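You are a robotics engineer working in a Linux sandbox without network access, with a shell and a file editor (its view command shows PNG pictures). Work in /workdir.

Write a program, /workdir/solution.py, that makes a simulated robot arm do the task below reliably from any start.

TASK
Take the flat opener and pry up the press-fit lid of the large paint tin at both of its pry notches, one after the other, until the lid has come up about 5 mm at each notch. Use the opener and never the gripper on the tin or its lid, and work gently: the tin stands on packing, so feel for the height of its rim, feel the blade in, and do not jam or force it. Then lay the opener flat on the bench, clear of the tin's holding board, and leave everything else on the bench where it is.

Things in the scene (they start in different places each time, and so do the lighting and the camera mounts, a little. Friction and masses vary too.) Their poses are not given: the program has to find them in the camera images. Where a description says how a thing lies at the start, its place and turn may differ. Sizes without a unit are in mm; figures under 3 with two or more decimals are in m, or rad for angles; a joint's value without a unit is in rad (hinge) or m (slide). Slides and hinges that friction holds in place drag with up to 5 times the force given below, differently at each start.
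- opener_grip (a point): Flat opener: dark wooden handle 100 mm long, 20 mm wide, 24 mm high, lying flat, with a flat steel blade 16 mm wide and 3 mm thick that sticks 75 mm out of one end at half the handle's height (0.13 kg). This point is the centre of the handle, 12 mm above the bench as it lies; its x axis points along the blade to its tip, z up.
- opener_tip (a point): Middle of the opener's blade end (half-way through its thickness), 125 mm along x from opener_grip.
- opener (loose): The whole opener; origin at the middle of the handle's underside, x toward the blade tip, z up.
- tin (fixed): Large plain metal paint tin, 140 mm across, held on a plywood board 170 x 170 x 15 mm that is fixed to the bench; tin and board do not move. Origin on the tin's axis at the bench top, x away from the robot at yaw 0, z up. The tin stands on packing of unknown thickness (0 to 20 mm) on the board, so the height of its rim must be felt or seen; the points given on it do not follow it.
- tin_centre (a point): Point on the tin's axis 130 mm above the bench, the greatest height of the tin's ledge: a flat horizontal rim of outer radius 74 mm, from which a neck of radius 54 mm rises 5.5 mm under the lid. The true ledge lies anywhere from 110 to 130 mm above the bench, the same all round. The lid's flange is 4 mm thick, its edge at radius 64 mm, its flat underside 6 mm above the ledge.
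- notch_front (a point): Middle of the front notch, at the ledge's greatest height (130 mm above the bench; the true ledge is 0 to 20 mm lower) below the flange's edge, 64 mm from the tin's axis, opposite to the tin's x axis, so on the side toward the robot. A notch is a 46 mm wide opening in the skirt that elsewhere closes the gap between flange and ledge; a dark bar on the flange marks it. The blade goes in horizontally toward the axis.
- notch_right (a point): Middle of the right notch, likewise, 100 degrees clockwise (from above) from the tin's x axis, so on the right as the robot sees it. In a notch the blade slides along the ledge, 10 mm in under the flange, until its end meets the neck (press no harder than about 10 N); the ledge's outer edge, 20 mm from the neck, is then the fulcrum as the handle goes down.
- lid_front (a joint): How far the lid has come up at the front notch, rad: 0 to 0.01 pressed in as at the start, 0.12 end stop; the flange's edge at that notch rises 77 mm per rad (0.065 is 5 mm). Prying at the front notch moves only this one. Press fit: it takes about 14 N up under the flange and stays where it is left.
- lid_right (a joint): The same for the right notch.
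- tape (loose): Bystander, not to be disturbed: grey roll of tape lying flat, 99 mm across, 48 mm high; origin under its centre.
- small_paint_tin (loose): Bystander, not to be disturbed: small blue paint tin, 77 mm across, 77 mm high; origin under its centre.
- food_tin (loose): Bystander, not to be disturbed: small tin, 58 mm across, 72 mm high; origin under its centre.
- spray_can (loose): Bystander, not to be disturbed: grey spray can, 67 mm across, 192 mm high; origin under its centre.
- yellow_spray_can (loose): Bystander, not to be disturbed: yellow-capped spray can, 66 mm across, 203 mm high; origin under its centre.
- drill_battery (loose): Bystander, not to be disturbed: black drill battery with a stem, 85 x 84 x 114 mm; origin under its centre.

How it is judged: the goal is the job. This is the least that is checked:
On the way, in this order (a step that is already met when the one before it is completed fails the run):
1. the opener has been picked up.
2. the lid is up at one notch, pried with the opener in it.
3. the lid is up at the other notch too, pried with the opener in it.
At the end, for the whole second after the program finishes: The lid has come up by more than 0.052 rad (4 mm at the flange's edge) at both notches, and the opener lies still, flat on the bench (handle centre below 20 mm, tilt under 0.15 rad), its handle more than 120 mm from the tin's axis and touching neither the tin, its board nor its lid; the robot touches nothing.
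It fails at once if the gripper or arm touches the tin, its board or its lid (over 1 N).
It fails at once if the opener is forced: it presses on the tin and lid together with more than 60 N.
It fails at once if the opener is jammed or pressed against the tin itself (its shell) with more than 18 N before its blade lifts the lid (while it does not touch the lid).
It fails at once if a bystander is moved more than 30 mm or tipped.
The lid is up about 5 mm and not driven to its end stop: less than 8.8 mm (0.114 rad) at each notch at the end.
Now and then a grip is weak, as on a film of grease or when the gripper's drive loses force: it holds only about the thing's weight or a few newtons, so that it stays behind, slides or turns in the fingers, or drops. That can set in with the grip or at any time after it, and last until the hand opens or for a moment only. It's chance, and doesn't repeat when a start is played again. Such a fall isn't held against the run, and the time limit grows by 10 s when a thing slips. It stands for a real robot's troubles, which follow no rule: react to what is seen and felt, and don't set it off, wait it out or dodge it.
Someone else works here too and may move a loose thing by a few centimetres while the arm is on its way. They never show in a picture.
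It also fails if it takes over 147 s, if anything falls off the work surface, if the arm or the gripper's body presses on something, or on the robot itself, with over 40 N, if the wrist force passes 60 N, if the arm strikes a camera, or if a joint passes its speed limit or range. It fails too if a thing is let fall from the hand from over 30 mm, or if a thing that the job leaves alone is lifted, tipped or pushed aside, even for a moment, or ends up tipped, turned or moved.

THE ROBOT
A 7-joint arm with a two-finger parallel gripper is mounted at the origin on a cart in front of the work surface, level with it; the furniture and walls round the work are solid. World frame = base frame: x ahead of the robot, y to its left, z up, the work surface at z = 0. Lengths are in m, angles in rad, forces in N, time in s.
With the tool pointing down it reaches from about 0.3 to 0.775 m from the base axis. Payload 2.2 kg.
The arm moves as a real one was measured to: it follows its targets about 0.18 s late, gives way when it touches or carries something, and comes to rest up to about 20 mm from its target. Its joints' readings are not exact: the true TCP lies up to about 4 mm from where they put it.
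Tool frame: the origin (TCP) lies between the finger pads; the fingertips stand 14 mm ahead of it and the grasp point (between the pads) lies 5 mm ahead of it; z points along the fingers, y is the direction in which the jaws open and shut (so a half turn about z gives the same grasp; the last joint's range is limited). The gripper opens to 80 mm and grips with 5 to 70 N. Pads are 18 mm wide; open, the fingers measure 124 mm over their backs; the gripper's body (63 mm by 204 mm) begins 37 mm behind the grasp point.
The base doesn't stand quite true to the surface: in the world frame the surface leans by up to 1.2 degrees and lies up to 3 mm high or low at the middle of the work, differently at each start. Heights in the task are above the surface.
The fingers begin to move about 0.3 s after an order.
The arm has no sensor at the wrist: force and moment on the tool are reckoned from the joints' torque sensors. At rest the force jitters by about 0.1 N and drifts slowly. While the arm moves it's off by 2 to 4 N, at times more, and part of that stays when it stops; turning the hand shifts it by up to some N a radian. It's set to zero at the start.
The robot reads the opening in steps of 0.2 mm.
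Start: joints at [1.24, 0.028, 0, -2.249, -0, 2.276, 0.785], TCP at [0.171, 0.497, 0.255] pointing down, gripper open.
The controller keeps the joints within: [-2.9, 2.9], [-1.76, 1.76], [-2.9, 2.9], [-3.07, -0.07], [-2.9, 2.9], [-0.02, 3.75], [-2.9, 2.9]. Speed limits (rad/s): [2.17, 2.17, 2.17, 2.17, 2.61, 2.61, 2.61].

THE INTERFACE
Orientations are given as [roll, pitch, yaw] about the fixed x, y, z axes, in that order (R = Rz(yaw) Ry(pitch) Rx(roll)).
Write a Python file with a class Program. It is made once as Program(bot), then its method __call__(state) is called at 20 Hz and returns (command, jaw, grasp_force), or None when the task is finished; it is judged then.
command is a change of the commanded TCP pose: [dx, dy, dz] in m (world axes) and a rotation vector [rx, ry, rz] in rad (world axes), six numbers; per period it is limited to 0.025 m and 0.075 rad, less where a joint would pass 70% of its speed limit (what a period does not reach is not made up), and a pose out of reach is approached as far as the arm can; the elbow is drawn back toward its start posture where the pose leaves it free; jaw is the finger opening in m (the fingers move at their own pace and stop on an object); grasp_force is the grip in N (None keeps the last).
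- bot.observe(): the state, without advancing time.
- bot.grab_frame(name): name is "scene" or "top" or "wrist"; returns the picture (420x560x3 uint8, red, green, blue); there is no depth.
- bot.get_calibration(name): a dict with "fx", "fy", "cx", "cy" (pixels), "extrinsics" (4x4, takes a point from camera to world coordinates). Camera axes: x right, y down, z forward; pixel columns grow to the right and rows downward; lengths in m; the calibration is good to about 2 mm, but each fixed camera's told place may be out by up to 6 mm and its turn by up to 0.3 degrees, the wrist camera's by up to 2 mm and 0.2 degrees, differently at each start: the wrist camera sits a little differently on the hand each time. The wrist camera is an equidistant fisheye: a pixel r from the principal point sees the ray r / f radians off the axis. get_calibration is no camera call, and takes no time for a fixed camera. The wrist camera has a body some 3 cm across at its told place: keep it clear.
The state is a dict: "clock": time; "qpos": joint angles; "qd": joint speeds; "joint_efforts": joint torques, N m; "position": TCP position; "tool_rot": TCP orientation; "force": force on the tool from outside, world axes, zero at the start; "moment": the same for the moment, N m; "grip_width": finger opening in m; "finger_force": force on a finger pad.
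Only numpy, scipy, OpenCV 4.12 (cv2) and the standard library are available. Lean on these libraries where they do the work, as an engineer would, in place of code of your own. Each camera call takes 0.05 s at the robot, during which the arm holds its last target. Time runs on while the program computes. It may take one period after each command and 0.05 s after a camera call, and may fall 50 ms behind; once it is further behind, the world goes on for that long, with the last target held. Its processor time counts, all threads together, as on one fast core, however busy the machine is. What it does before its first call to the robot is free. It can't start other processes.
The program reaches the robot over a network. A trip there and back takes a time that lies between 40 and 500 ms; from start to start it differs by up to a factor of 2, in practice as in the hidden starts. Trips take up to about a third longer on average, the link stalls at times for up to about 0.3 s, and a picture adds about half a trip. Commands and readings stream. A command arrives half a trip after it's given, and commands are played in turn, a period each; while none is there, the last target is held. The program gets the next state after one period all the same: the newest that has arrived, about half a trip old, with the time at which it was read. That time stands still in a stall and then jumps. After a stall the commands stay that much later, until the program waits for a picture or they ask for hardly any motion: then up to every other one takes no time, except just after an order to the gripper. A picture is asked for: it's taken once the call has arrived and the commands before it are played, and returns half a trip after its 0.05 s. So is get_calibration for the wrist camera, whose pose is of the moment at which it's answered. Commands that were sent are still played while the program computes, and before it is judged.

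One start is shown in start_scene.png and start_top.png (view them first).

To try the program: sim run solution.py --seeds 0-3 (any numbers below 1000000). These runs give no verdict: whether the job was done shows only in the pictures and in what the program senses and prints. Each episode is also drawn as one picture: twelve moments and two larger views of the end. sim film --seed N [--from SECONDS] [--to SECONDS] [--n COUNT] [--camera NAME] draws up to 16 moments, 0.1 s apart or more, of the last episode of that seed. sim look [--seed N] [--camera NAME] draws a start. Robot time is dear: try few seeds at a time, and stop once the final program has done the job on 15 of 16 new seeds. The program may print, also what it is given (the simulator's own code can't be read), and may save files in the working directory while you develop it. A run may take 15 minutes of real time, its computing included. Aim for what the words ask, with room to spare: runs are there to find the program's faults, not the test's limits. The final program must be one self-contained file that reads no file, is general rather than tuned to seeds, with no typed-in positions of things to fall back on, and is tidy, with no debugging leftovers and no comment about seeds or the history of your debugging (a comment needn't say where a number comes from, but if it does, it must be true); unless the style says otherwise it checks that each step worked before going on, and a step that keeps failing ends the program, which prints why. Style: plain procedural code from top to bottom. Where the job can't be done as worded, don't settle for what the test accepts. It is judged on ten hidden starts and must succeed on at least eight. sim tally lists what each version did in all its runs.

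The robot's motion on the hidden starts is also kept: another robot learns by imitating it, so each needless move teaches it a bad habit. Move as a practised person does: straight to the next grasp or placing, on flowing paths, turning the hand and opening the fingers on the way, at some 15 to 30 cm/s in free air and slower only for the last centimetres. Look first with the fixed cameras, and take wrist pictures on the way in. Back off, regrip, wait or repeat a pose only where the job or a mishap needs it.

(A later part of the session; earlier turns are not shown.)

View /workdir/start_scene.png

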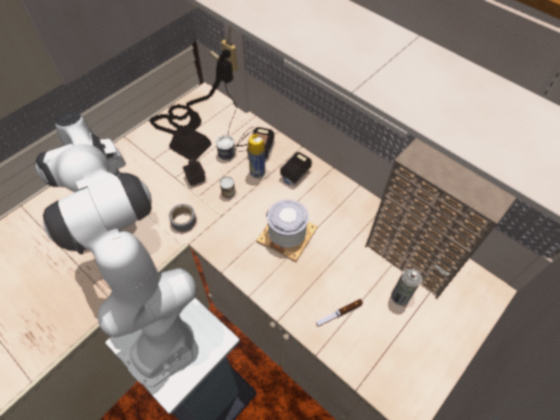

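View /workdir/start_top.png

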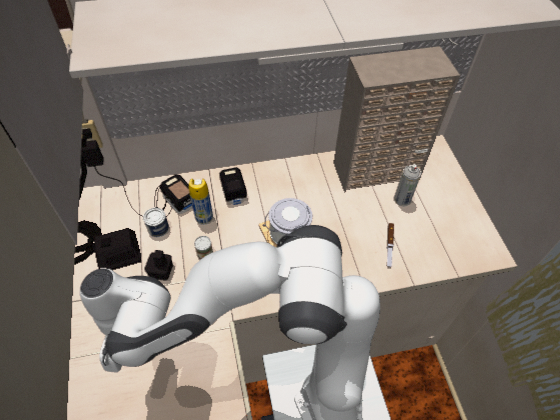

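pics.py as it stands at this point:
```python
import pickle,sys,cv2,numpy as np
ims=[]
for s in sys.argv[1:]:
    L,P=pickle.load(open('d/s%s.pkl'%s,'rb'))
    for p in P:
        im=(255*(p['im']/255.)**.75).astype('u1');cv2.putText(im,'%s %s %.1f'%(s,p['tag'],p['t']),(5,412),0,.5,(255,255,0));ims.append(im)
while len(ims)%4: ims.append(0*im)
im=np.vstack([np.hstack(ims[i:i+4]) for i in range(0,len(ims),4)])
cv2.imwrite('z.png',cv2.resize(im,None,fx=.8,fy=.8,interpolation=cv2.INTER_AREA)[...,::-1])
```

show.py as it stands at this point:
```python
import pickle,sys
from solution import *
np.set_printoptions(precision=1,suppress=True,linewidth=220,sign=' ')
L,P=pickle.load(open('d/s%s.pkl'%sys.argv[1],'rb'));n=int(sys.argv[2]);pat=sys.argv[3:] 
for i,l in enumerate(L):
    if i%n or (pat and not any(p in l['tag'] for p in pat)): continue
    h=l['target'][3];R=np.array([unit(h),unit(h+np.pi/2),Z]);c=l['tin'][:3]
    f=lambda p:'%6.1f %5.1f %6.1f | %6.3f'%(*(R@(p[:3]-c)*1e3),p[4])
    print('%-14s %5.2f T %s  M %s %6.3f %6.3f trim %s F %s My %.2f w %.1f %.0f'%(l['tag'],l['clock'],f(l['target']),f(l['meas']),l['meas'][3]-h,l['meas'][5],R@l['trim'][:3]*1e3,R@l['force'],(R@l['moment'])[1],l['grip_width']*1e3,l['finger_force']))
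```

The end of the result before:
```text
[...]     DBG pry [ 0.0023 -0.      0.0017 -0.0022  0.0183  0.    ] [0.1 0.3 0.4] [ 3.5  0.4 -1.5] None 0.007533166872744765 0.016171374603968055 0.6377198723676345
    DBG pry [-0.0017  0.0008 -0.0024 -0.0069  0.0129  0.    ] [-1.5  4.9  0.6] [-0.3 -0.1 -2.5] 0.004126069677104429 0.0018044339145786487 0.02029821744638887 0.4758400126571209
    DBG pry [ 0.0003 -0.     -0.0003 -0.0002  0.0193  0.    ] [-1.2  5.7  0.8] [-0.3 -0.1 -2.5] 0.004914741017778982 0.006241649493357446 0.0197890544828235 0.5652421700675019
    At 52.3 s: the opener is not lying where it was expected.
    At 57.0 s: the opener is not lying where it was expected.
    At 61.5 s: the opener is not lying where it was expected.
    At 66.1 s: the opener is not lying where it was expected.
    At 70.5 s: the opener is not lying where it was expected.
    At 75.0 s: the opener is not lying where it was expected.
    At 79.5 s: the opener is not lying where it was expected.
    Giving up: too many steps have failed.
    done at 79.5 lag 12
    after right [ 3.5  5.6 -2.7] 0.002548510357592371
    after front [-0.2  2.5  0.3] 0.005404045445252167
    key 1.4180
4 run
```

```bash
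cd /workdir; cat > pics.py <<'E'
import pickle,sys,cv2,numpy as np
ims=[]
for a in sys.argv[1:]:
    s,_,sel=a.partition(':')
    L,P=pickle.load(open('d/s%s.pkl'%s,'rb'))
    for i in ([int(x) for x in sel.split(',')] if sel else range(len(P))):
        p=P[i];im=(255*(p['im']/255.)**.75).astype('u1');cv2.putText(im,'%s:%d %s %.1f'%(s,i,p['tag'],p['t']),(5,412),0,.5,(255,255,0));ims.append(im)
while len(ims)%4: ims.append(0*im)
im=np.vstack([np.hstack(ims[i:i+4]) for i in range(0,len(ims),4)])
cv2.imwrite('z.png',cv2.resize(im,None,fx=.85,fy=.85,interpolation=cv2.INTER_AREA)[...,::-1])
E
sed -i "s/l\['tag'\],l\['clock'\]/l['tag'].replace('open_notch.',''),l['clock']/" show.py
python3 pics.py 2:1,2,3,-2 3:1,2,4,-2 4:2,3,5,-2 5:2,4,6,7; for s in 2 3; do python3 show.py $s 5 insert pry withdraw| awk '$2<26'| cut -c1-170; done
```

View /workdir/z.png

```text
insert.glide   12.31 T  -55.8  22.2   44.9 |  0.082  M  -48.9  32.9   46.5 |  0.116  0.041  0.008 trim [-0.1 -0.4  3. ] F [-1.1 -1.8  0.1] My -0.03 w 20.9 63
insert.glide   12.54 T  -70.2   5.2   29.9 | -0.005  M  -51.1  29.3   46.5 |  0.116  0.115  0.008 trim [-0.  -0.3  3. ] F [-1.  -2.   0.1] My -0.04 w 20.9 63
insert.glide   12.78 T  -69.6   0.0   18.6 | -0.030  M  -53.2  26.2   45.8 |  0.108  0.122  0.006 trim [-0.  -0.3  3. ] F [-0.2 -1.  -0.3] My -0.06 w 20.9 63
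insert.feel    13.05 T  -69.5   0.0   12.4 | -0.030  M  -63.9  13.7   35.7 |  0.025  0.051  0.003 trim [-0.  -0.3  3. ] F [ 0.  -0.8 -0.9] My -0.12 w 20.9 63
insert.feel    13.28 T  -69.5   0.0    6.4 | -0.030  M  -67.3   6.2   22.5 | -0.016  0.012  0.004 trim [-0.3 -0.7  3. ] F [-1.9 -0.2  0.5] My -0.28 w 20.9 63
insert.feel    13.54 T  -69.5   0.0    3.0 | -0.030  M  -67.4   6.3   13.9 | -0.024  0.007  0.013 trim [-0.6 -1.6  3. ] F [-2.9 -0.4  0.7] My -0.36 w 20.9 63
insert.feel    13.79 T  -69.5   0.0    0.9 | -0.030  M  -68.9   5.0    8.6 | -0.022  0.004  0.013 trim [-0.8 -2.5  3. ] F [-1.1 -1.3 -0.6] My -0.28 w 20.9 63
insert.feel    14.05 T  -69.5   0.0   -1.1 | -0.030  M  -69.9   4.6    4.1 | -0.022  0.003  0.014 trim [-0.8 -3.5  3. ] F [-1.  -1.3 -1.1] My -0.29 w 20.9 63
insert.feel    14.32 T  -69.5   0.0   -3.1 | -0.030  M  -69.5   2.2    2.7 | -0.026 -0.001  0.009 trim [-0.7 -4.3  3. ] F [-0.5 -0.3 -0.2] My -0.38 w 20.9 63
insert.feel    14.57 T  -69.5   0.0   -5.1 | -0.030  M  -69.5   1.0    2.1 | -0.030  0.002  0.003 trim [-0.7 -4.6  3. ] F [-0.6  0.2  0.9] My -0.41 w 20.9 64
insert.feel    14.82 T  -68.8   0.0   -6.7 | -0.030  M  -69.3  -0.0    1.5 | -0.031  0.002 -0.001 trim [-0.7 -4.7  3. ] F [-1.   0.2  1.4] My -0.44 w 20.9 64
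insert.feel    15.07 T  -65.3   0.0   -6.7 | -0.030  M  -69.1  -0.8    0.9 | -0.030  0.002 -0.003 trim [-0.7 -4.6  3. ] F [-0.8  0.9  2.5] My -0.45 w 20.9 64
insert.feel    15.32 T  -61.9   0.0   -6.7 | -0.030  M  -68.1  -2.3    1.3 | -0.027  0.002 -0.008 trim [-0.7 -4.3  3. ] F [-1.5  0.5  3.2] My -0.42 w 19.5 70
insert.feel    15.57 T  -59.2  -0.0   -6.7 | -0.030  M  -64.1  -2.7    1.4 | -0.025  0.001 -0.010 trim [-0.7 -3.7  3. ] F [-2.2  0.4  4.2] My -0.41 w 19.5 70
insert.feel    15.81 T  -57.2   0.0   -6.7 | -0.030  M  -60.1  -2.8    1.5 | -0.024  0.001 -0.011 trim [-0.7 -3.1  3. ] F [-2.6  0.4  3.4] My -0.43 w 19.5 70
insert.feel    16.05 T  -55.2   0.0   -6.7 | -0.030  M  -57.4  -2.9    1.5 | -0.022  0.000 -0.012 trim [-0.7 -2.4  3. ] F [-2.8  0.8  4.8] My -0.41 w 19.5 70
insert.feel    16.32 T  -53.2   0.0   -6.7 | -0.030  M  -54.8  -2.6    1.5 | -0.021  0.000 -0.013 trim [-0.7 -1.8  3. ] F [-2.6  0.   4.4] My -0.41 w 19.5 70
insert.feel    16.53 T  -51.2   0.0   -6.7 | -0.030  M  -53.1  -2.2    1.6 | -0.021  0.000 -0.013 trim [-0.7 -1.2  3. ] F [-2.4 -0.5  4.2] My -0.40 w 19.5 70
insert.feel    16.79 T  -49.2   0.0   -6.7 | -0.030  M  -51.7  -1.8    1.6 | -0.023 -0.001 -0.011 trim [-0.7 -0.8  3. ] F [-3.5 -0.8  4. ] My -0.27 w 19.5 70
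pry            17.04 T  -49.9  -1.1   -4.7 | -0.010  M  -51.7  -1.8    1.6 | -0.025 -0.002 -0.008 trim [-0.7 -0.7  3. ] F [-4.6 -1.1  3.8] My -0.11 w 19.5 70
pry            17.29 T  -50.0  -1.6   -3.0 |  0.056  M  -51.6  -1.8    1.5 | -0.027 -0.004 -0.006 trim [-0.7 -0.7  3. ] F [-5.2 -1.1  3.7] My 0.03 w 19.5 70
pry            17.54 T  -48.9  -1.7   -2.0 |  0.131  M  -51.6  -1.9    1.6 | -0.028 -0.005 -0.004 trim [-0.7 -0.7  3. ] F [-3.7 -0.5  3.1] My -0.22 w 19.5 70
pry            17.80 T  -47.4  -1.8   -1.4 |  0.206  M  -51.8  -1.5    2.6 |  0.008 -0.010  0.004 trim [-0.7 -0.7  3. ] F [-2.2 -0.6  1. ] My -0.24 w 19.5 70
pry            18.04 T  -46.0  -1.8   -0.9 |  0.281  M  -51.6  -1.3    3.4 |  0.081 -0.009  0.009 trim [-0.7 -0.7  3. ] F [-2.8 -0.7  3.8] My -0.11 w 19.5 70
pry            18.32 T  -45.1  -1.8   -0.4 |  0.349  M  -51.3  -1.7    4.9 |  0.170 -0.009  0.012 trim [-0.7 -0.7  3. ] F [-2.4  0.6  5.7] My 0.13 w 19.5 70
pry            18.56 T  -45.0  -1.8    0.2 |  0.391  M  -51.3  -1.7    6.3 |  0.241 -0.008  0.011 trim [-0.7 -0.7  3. ] F [-3.8  1.2  5.9] My 0.44 w 19.5 70
pry            18.80 T  -45.1  -1.8    0.6 |  0.417  M  -51.6  -1.7    7.4 |  0.312 -0.006  0.008 trim [-0.7 -0.7  3. ] F [-4.1  1.2  6.1] My 0.50 w 19.5 70
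pry            18.97 T  -45.2  -1.8    0.8 |  0.434  M  -51.8  -1.6    8.1 |  0.351 -0.005  0.005 trim [-0.7 -0.7  3. ] F [-3.5  1.2  6. ] My 0.46 w 19.5 70
pry.look       19.29 T  -45.3  -1.8    1.0 |  0.443  M  -52.1  -1.4    8.9 |  0.394 -0.006 -0.001 trim [-0.7 -0.7  3. ] F [-3.5 -0.1  5.4] My 0.45 w 19.5 70
pry.look       19.57 T  -45.3  -1.8    1.0 |  0.443  M  -52.5  -1.2    9.1 |  0.414 -0.007 -0.004 trim [-0.5 -0.5  3. ] F [-3.3 -0.8  4.6] My 0.46 w 19.5 70
pry            20.41 T  -45.6  -1.8    1.5 |  0.473  M  -52.7  -1.2    9.2 |  0.433 -0.004 -0.004 trim [-0.5 -0.5  3. ] F [-4.6  0.5  5. ] My 0.48 w 19.5 70
pry            20.66 T  -46.2  -1.8    2.4 |  0.525  M  -52.7  -1.2    9.3 |  0.435 -0.004 -0.004 trim [-0.5 -0.5  3. ] F [-4.8  0.6  4.8] My 0.58 w 19.5 70
pry            20.92 T  -46.6  -1.8    2.9 |  0.560  M  -53.1  -1.4    9.6 |  0.465  0.000 -0.007 trim [-0.5 -0.5  3. ] F [-5.1  1.8  6. ] My 0.45 w 19.5 70
pry            21.14 T  -47.0  -1.8    3.5 |  0.592  M  -54.8  -2.3    9.2 |  0.505 -0.000 -0.004 trim [-0.5 -0.5  3. ] F [-4.4  2.2  5.8] My 0.38 w 19.5 70
pry            21.42 T  -47.3  -1.8    3.8 |  0.616  M  -55.8  -2.7    9.4 |  0.547 -0.001 -0.001 trim [-0.5 -0.5  3. ] F [-5.3  1.5  4.8] My 0.53 w 19.5 70
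pry            21.66 T  -47.5  -1.8    4.1 |  0.632  M  -56.7  -3.0    9.4 |  0.581 -0.002 -0.000 trim [-0.5 -0.5  3. ] F [-6.1  0.4  5.4] My 0.59 w 19.5 70
pry.look       21.91 T  -47.6  -1.8    4.2 |  0.640  M  -57.5  -3.2    9.4 |  0.611 -0.002  0.001 trim [-0.5 -0.5  3. ] F [-7.3 -0.4  5.1] My 0.61 w 19.5 70
pry.look       22.14 T  -47.6  -1.8    4.2 |  0.640  M  -57.9  -3.3    9.4 |  0.630 -0.003  0.001 trim [-0.4 -0.4  3. ] F [-7.4 -0.9  5. ] My 0.66 w 19.5 70
pry.look       22.91 T  -47.6  -1.8    4.2 |  0.640  M  -58.2  -3.6    9.4 |  0.643 -0.007  0.002 trim [-0.3 -0.3  3. ] F [-8.8  0.3  4.3] My 0.91 w 19.5 70
withdraw.glide 23.67 T  -50.2  -1.5    4.4 |  0.598  M  -57.9  -3.4    9.2 |  0.643 -0.008  0.003 trim [-0.3 -0.3  3. ] F [-10.3  -0.9   5.5] My 0.92 w 19.5 70
withdraw.glide 23.90 T  -56.3  -1.0    4.6 |  0.491  M  -58.0  -3.5    9.2 |  0.643 -0.008  0.003 trim [-0.2 -0.2  3. ] F [-9.9 -0.6  5.5] My 0.88 w 19.5 70
withdraw.glide 24.16 T  -61.2  -0.6    4.7 |  0.404  M  -58.2  -3.6    8.9 |  0.608  0.002  0.001 trim [-0.2 -0.2  3. ] F [-5.  -0.6  4. ] My 0.39 w 19.5 70
withdraw.glide 24.40 T  -65.0  -0.3    4.5 |  0.330  M  -57.6  -3.3    8.6 |  0.513  0.004  0.006 trim [-0.2 -0.2  3. ] F [-3.2 -3.   0.2] My 0.41 w 19.5 70
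withdraw.glide 24.67 T  -68.6  -0.2    4.3 |  0.261  M  -58.7  -0.7    7.1 |  0.422  0.006  0.010 trim [-0.1 -0.1  3. ] F [-2.1 -3.4  0.4] My 0.28 w 19.5 70
withdraw.glide 24.92 T  -72.1  -0.0    3.9 |  0.188  M  -62.7   0.9    4.9 |  0.345  0.007  0.009 trim [-0.1 -0.1  3. ] F [-1.8 -2.6 -0.3] My 0.24 w 19.5 70
withdraw.glide 25.06 T  -75.3  -0.0    3.4 |  0.119  M  -64.8   1.1    3.9 |  0.304  0.007  0.005 trim [-0.1 -0.1  3. ] F [-1.4 -1.9 -1.8] My 0.18 w 19.5 70
insert.glide   14.36 T  -60.8   3.3   37.8 |  0.038  M  -43.2   8.0   38.0 |  0.106  0.003  0.014 trim [-0.7 -0.4  1.5] F [ 0.9  0.5 -3.2] My 0.06 w 19.5 70
insert.glide   14.61 T  -70.9   0.1   21.8 | -0.028  M  -43.2   8.0   38.0 |  0.106  0.004  0.014 trim [-0.6 -0.3  1.5] F [ 0.9  0.5 -3.2] My 0.05 w 19.5 70
insert.feel    14.82 T  -69.5   0.0   15.4 | -0.030  M  -43.2   8.0   38.0 |  0.106  0.004  0.014 trim [-0.8 -0.4  1.5] F [ 0.9  0.6 -3.3] My 0.05 w 19.5 70
insert.feel    14.93 T  -69.5   0.0    7.9 | -0.030  M  -43.5   7.6   38.4 |  0.106  0.004  0.013 trim [-1.  -0.5  1.5] F [ 1.2  0.9 -3.8] My 0.04 w 19.5 70
insert.feel    15.34 T  -69.5   0.0    1.4 | -0.030  M  -66.5   4.4   25.0 | -0.001  0.002  0.012 trim [-1.1 -0.7  1.5] F [ 0.2  1.  -1.5] My -0.13 w 19.5 70
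insert.feel    15.60 T  -69.5   0.0   -2.4 | -0.030  M  -65.0   2.4   14.1 | -0.016  0.003  0.012 trim [-1.6 -1.1  1.5] F [-1.2  1.  -2.8] My -0.08 w 19.5 70
insert.feel    15.84 T  -69.5   0.0   -4.9 | -0.030  M  -65.6   1.9   11.1 | -0.018  0.003  0.008 trim [-2.2 -1.4  1.5] F [-1.5 -0.4 -1.6] My -0.08 w 19.5 70
insert.feel    16.07 T  -69.5   0.0   -6.9 | -0.030  M  -66.2   2.2    4.4 | -0.019  0.003  0.007 trim [-2.8 -1.7  1.5] F [-1.7  0.2 -2.3] My -0.06 w 19.5 70
insert.feel    16.35 T  -69.5   0.0   -8.9 | -0.030  M  -66.4   1.4    1.5 | -0.020  0.003  0.003 trim [-3.4 -2.1  1.5] F [-1.3  2.   2.1] My -0.45 w 19.5 70
insert.feel    16.59 T  -67.2   0.0   -9.3 | -0.030  M  -66.4   1.1    1.4 | -0.020  0.004  0.001 trim [-3.6 -2.4  1.5] F [-0.8  2.3  2.4] My -0.52 w 19.5 70
insert.feel    16.83 T  -64.4   0.0   -9.3 | -0.030  M  -66.5   0.8    1.1 | -0.021  0.004  0.000 trim [-3.6 -2.6  1.5] F [-0.6  3.   3.3] My -0.63 w 19.5 70
insert.feel    17.01 T  -61.5   0.0   -9.3 | -0.030  M  -66.5   0.7    0.9 | -0.022  0.004 -0.000 trim [-3.6 -2.8  1.5] F [-0.3  3.1  4.2] My -0.73 w 19.5 70
insert.feel    17.37 T  -58.7   0.0   -9.3 | -0.030  M  -66.6   0.2    0.7 | -0.023  0.004 -0.002 trim [-3.6 -2.9  1.5] F [-0.2  3.3  5.1] My -0.76 w 19.5 70
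insert.feel    17.62 T  -55.8   0.0   -9.3 | -0.030  M  -66.5  -0.7    0.6 | -0.026  0.004 -0.006 trim [-3.6 -2.8  1.5] F [-1.   3.6  5.4] My -0.59 w 19.5 70
insert.feel    17.87 T  -53.0   0.0   -9.3 | -0.030  M  -65.8  -2.4    0.7 | -0.030 -0.000 -0.011 trim [-3.6 -2.4  1.5] F [-1.6  2.3  4.4] My -0.40 w 19.5 70
insert.feel    18.12 T  -50.7   0.0   -9.3 | -0.030  M  -63.3  -4.2    0.7 | -0.032 -0.003 -0.013 trim [-3.6 -1.6  1.5] F [-2.9  1.9  5.1] My -0.33 w 19.5 70
insert.feel    18.32 T  -48.7   0.0   -9.3 | -0.030  M  -61.3  -4.9    0.7 | -0.033 -0.004 -0.014 trim [-3.6 -0.6  1.5] F [-4.1  0.8  5.3] My -0.26 w 19.5 70
insert.feel    18.57 T  -46.7   0.0   -9.3 | -0.030  M  -58.4  -5.1    0.7 | -0.034 -0.005 -0.014 trim [-3.6  0.6  1.5] F [-4.8  0.3  4.7] My -0.18 w 19.5 70
insert.feel    18.82 T  -44.7  -0.0   -9.3 | -0.030  M  -55.7  -4.8    0.7 | -0.034 -0.006 -0.013 trim [-3.6  1.7  1.5] F [-4.  -0.4  4.4] My -0.22 w 19.5 70
insert.feel    19.07 T  -42.7  -0.0   -9.3 | -0.030  M  -53.4  -4.2    0.7 | -0.034 -0.005 -0.011 trim [-3.6  2.8  1.5] F [-4.1 -0.4  4.4] My -0.22 w 19.5 70
pry            19.36 T  -43.2  -0.8   -8.4 | -0.028  M  -52.8  -3.9    0.8 | -0.035 -0.007 -0.011 trim [-3.6  3.5  1.5] F [-5.1 -1.   4.4] My 0.03 w 19.5 70
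pry            19.57 T  -48.9  -2.9   -5.2 |  0.012  M  -52.7  -3.8    0.8 | -0.036 -0.008 -0.010 trim [-3.6  3.5  1.5] F [-6.  -1.5  3.9] My 0.23 w 19.5 70
pry            19.81 T  -49.9  -3.6   -3.5 |  0.086  M  -52.7  -3.7    0.9 | -0.037 -0.009 -0.010 trim [-3.6  3.5  1.5] F [-6.6 -2.2  3.8] My 0.41 w 19.5 70
pry            20.10 T  -49.1  -3.8   -2.6 |  0.161  M  -52.6  -3.1    0.9 | -0.038 -0.010 -0.009 trim [-3.6  3.5  1.5] F [-7.2 -2.7  3.8] My 0.61 w 19.5 70
pry            20.33 T  -47.8  -3.9   -2.0 |  0.236  M  -52.9  -3.0    1.0 | -0.037 -0.011 -0.009 trim [-3.6  3.5  1.5] F [-4.1 -1.3  3.8] My 0.06 w 19.5 70
pry            20.57 T  -46.5  -3.9   -1.5 |  0.311  M  -53.1  -2.0    1.8 |  0.011 -0.011 -0.002 trim [-3.6  3.5  1.5] F [-1.4 -1.4  2.8] My -0.29 w 19.5 70
pry            20.82 T  -46.2  -3.9   -0.7 |  0.380  M  -53.3  -1.8    3.0 |  0.087 -0.009  0.006 trim [-3.6  3.5  1.5] F [-0.9  0.6  3.2] My -0.29 w 19.5 70
pry            21.10 T  -46.3  -3.9   -0.0 |  0.427  M  -53.7  -1.6    4.1 |  0.170 -0.008  0.012 trim [-3.6  3.5  1.5] F [-1.8  0.5  4.1] My -0.12 w 19.5 70
pry            21.36 T  -46.6  -3.9    0.5 |  0.459  M  -54.1  -1.5    5.5 |  0.246 -0.007  0.014 trim [-3.6  3.5  1.5] F [-3.   0.8  5.9] My 0.20 w 19.5 70
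pry            21.56 T  -46.7  -3.9    0.8 |  0.479  M  -54.4  -1.3    6.3 |  0.306 -0.006  0.015 trim [-3.6  3.5  1.5] F [-4.2  0.8  5.8] My 0.32 w 19.5 70
pry            21.87 T  -46.9  -3.9    1.1 |  0.495  M  -55.3  -1.1    7.2 |  0.388 -0.005  0.015 trim [-3.6  3.5  1.5] F [-3.7  0.3  6.9] My 0.26 w 19.5 70
pry            22.11 T  -47.2  -3.9    1.5 |  0.522  M  -57.0  -0.9    6.9 |  0.430 -0.004  0.013 trim [-3.6  3.5  1.5] F [-4.1  0.7  5.6] My 0.38 w 19.5 70
pry            22.35 T  -47.6  -3.9    2.1 |  0.555  M  -57.8  -0.8    7.0 |  0.459 -0.003  0.012 trim [-3.6  3.5  1.5] F [-4.5  0.7  6.5] My 0.40 w 19.5 70
pry            22.62 T  -47.9  -3.9    2.6 |  0.585  M  -58.4  -0.7    7.0 |  0.482 -0.001  0.008 trim [-3.6  3.5  1.5] F [-4.8  1.2  6. ] My 0.47 w 19.5 70
pry            22.76 T  -48.2  -3.9    2.9 |  0.610  M  -58.6  -0.6    7.0 |  0.492 -0.001  0.006 trim [-3.6  3.5  1.5] F [-4.9  0.9  6.2] My 0.49 w 19.5 70
pry            23.12 T  -48.5  -3.9    3.2 |  0.628  M  -59.6  -0.4    7.0 |  0.535 -0.001  0.003 trim [-3.6  3.5  1.5] F [-5.4 -0.3  5.4] My 0.65 w 19.5 70
pry            23.38 T  -48.6  -3.9    3.4 |  0.640  M  -60.4  -0.1    6.9 |  0.571 -0.002  0.002 trim [-3.6  3.5  1.5] F [-6.1 -1.1  5. ] My 0.67 w 19.5 70
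pry.look       23.60 T  -48.6  -3.9    3.4 |  0.640  M  -60.9   0.1    6.9 |  0.602 -0.002  0.002 trim [-2.9  2.9  1.5] F [-6.1 -0.5  3.8] My 0.68 w 19.5 70
pry.look       24.80 T  -48.6  -3.9    3.4 |  0.640  M  -61.1   0.1    7.3 |  0.657 -0.002  0.000 trim [-2.4  2.3  1.5] F [-5.8  1.5  4.5] My 0.70 w 19.5 70
```

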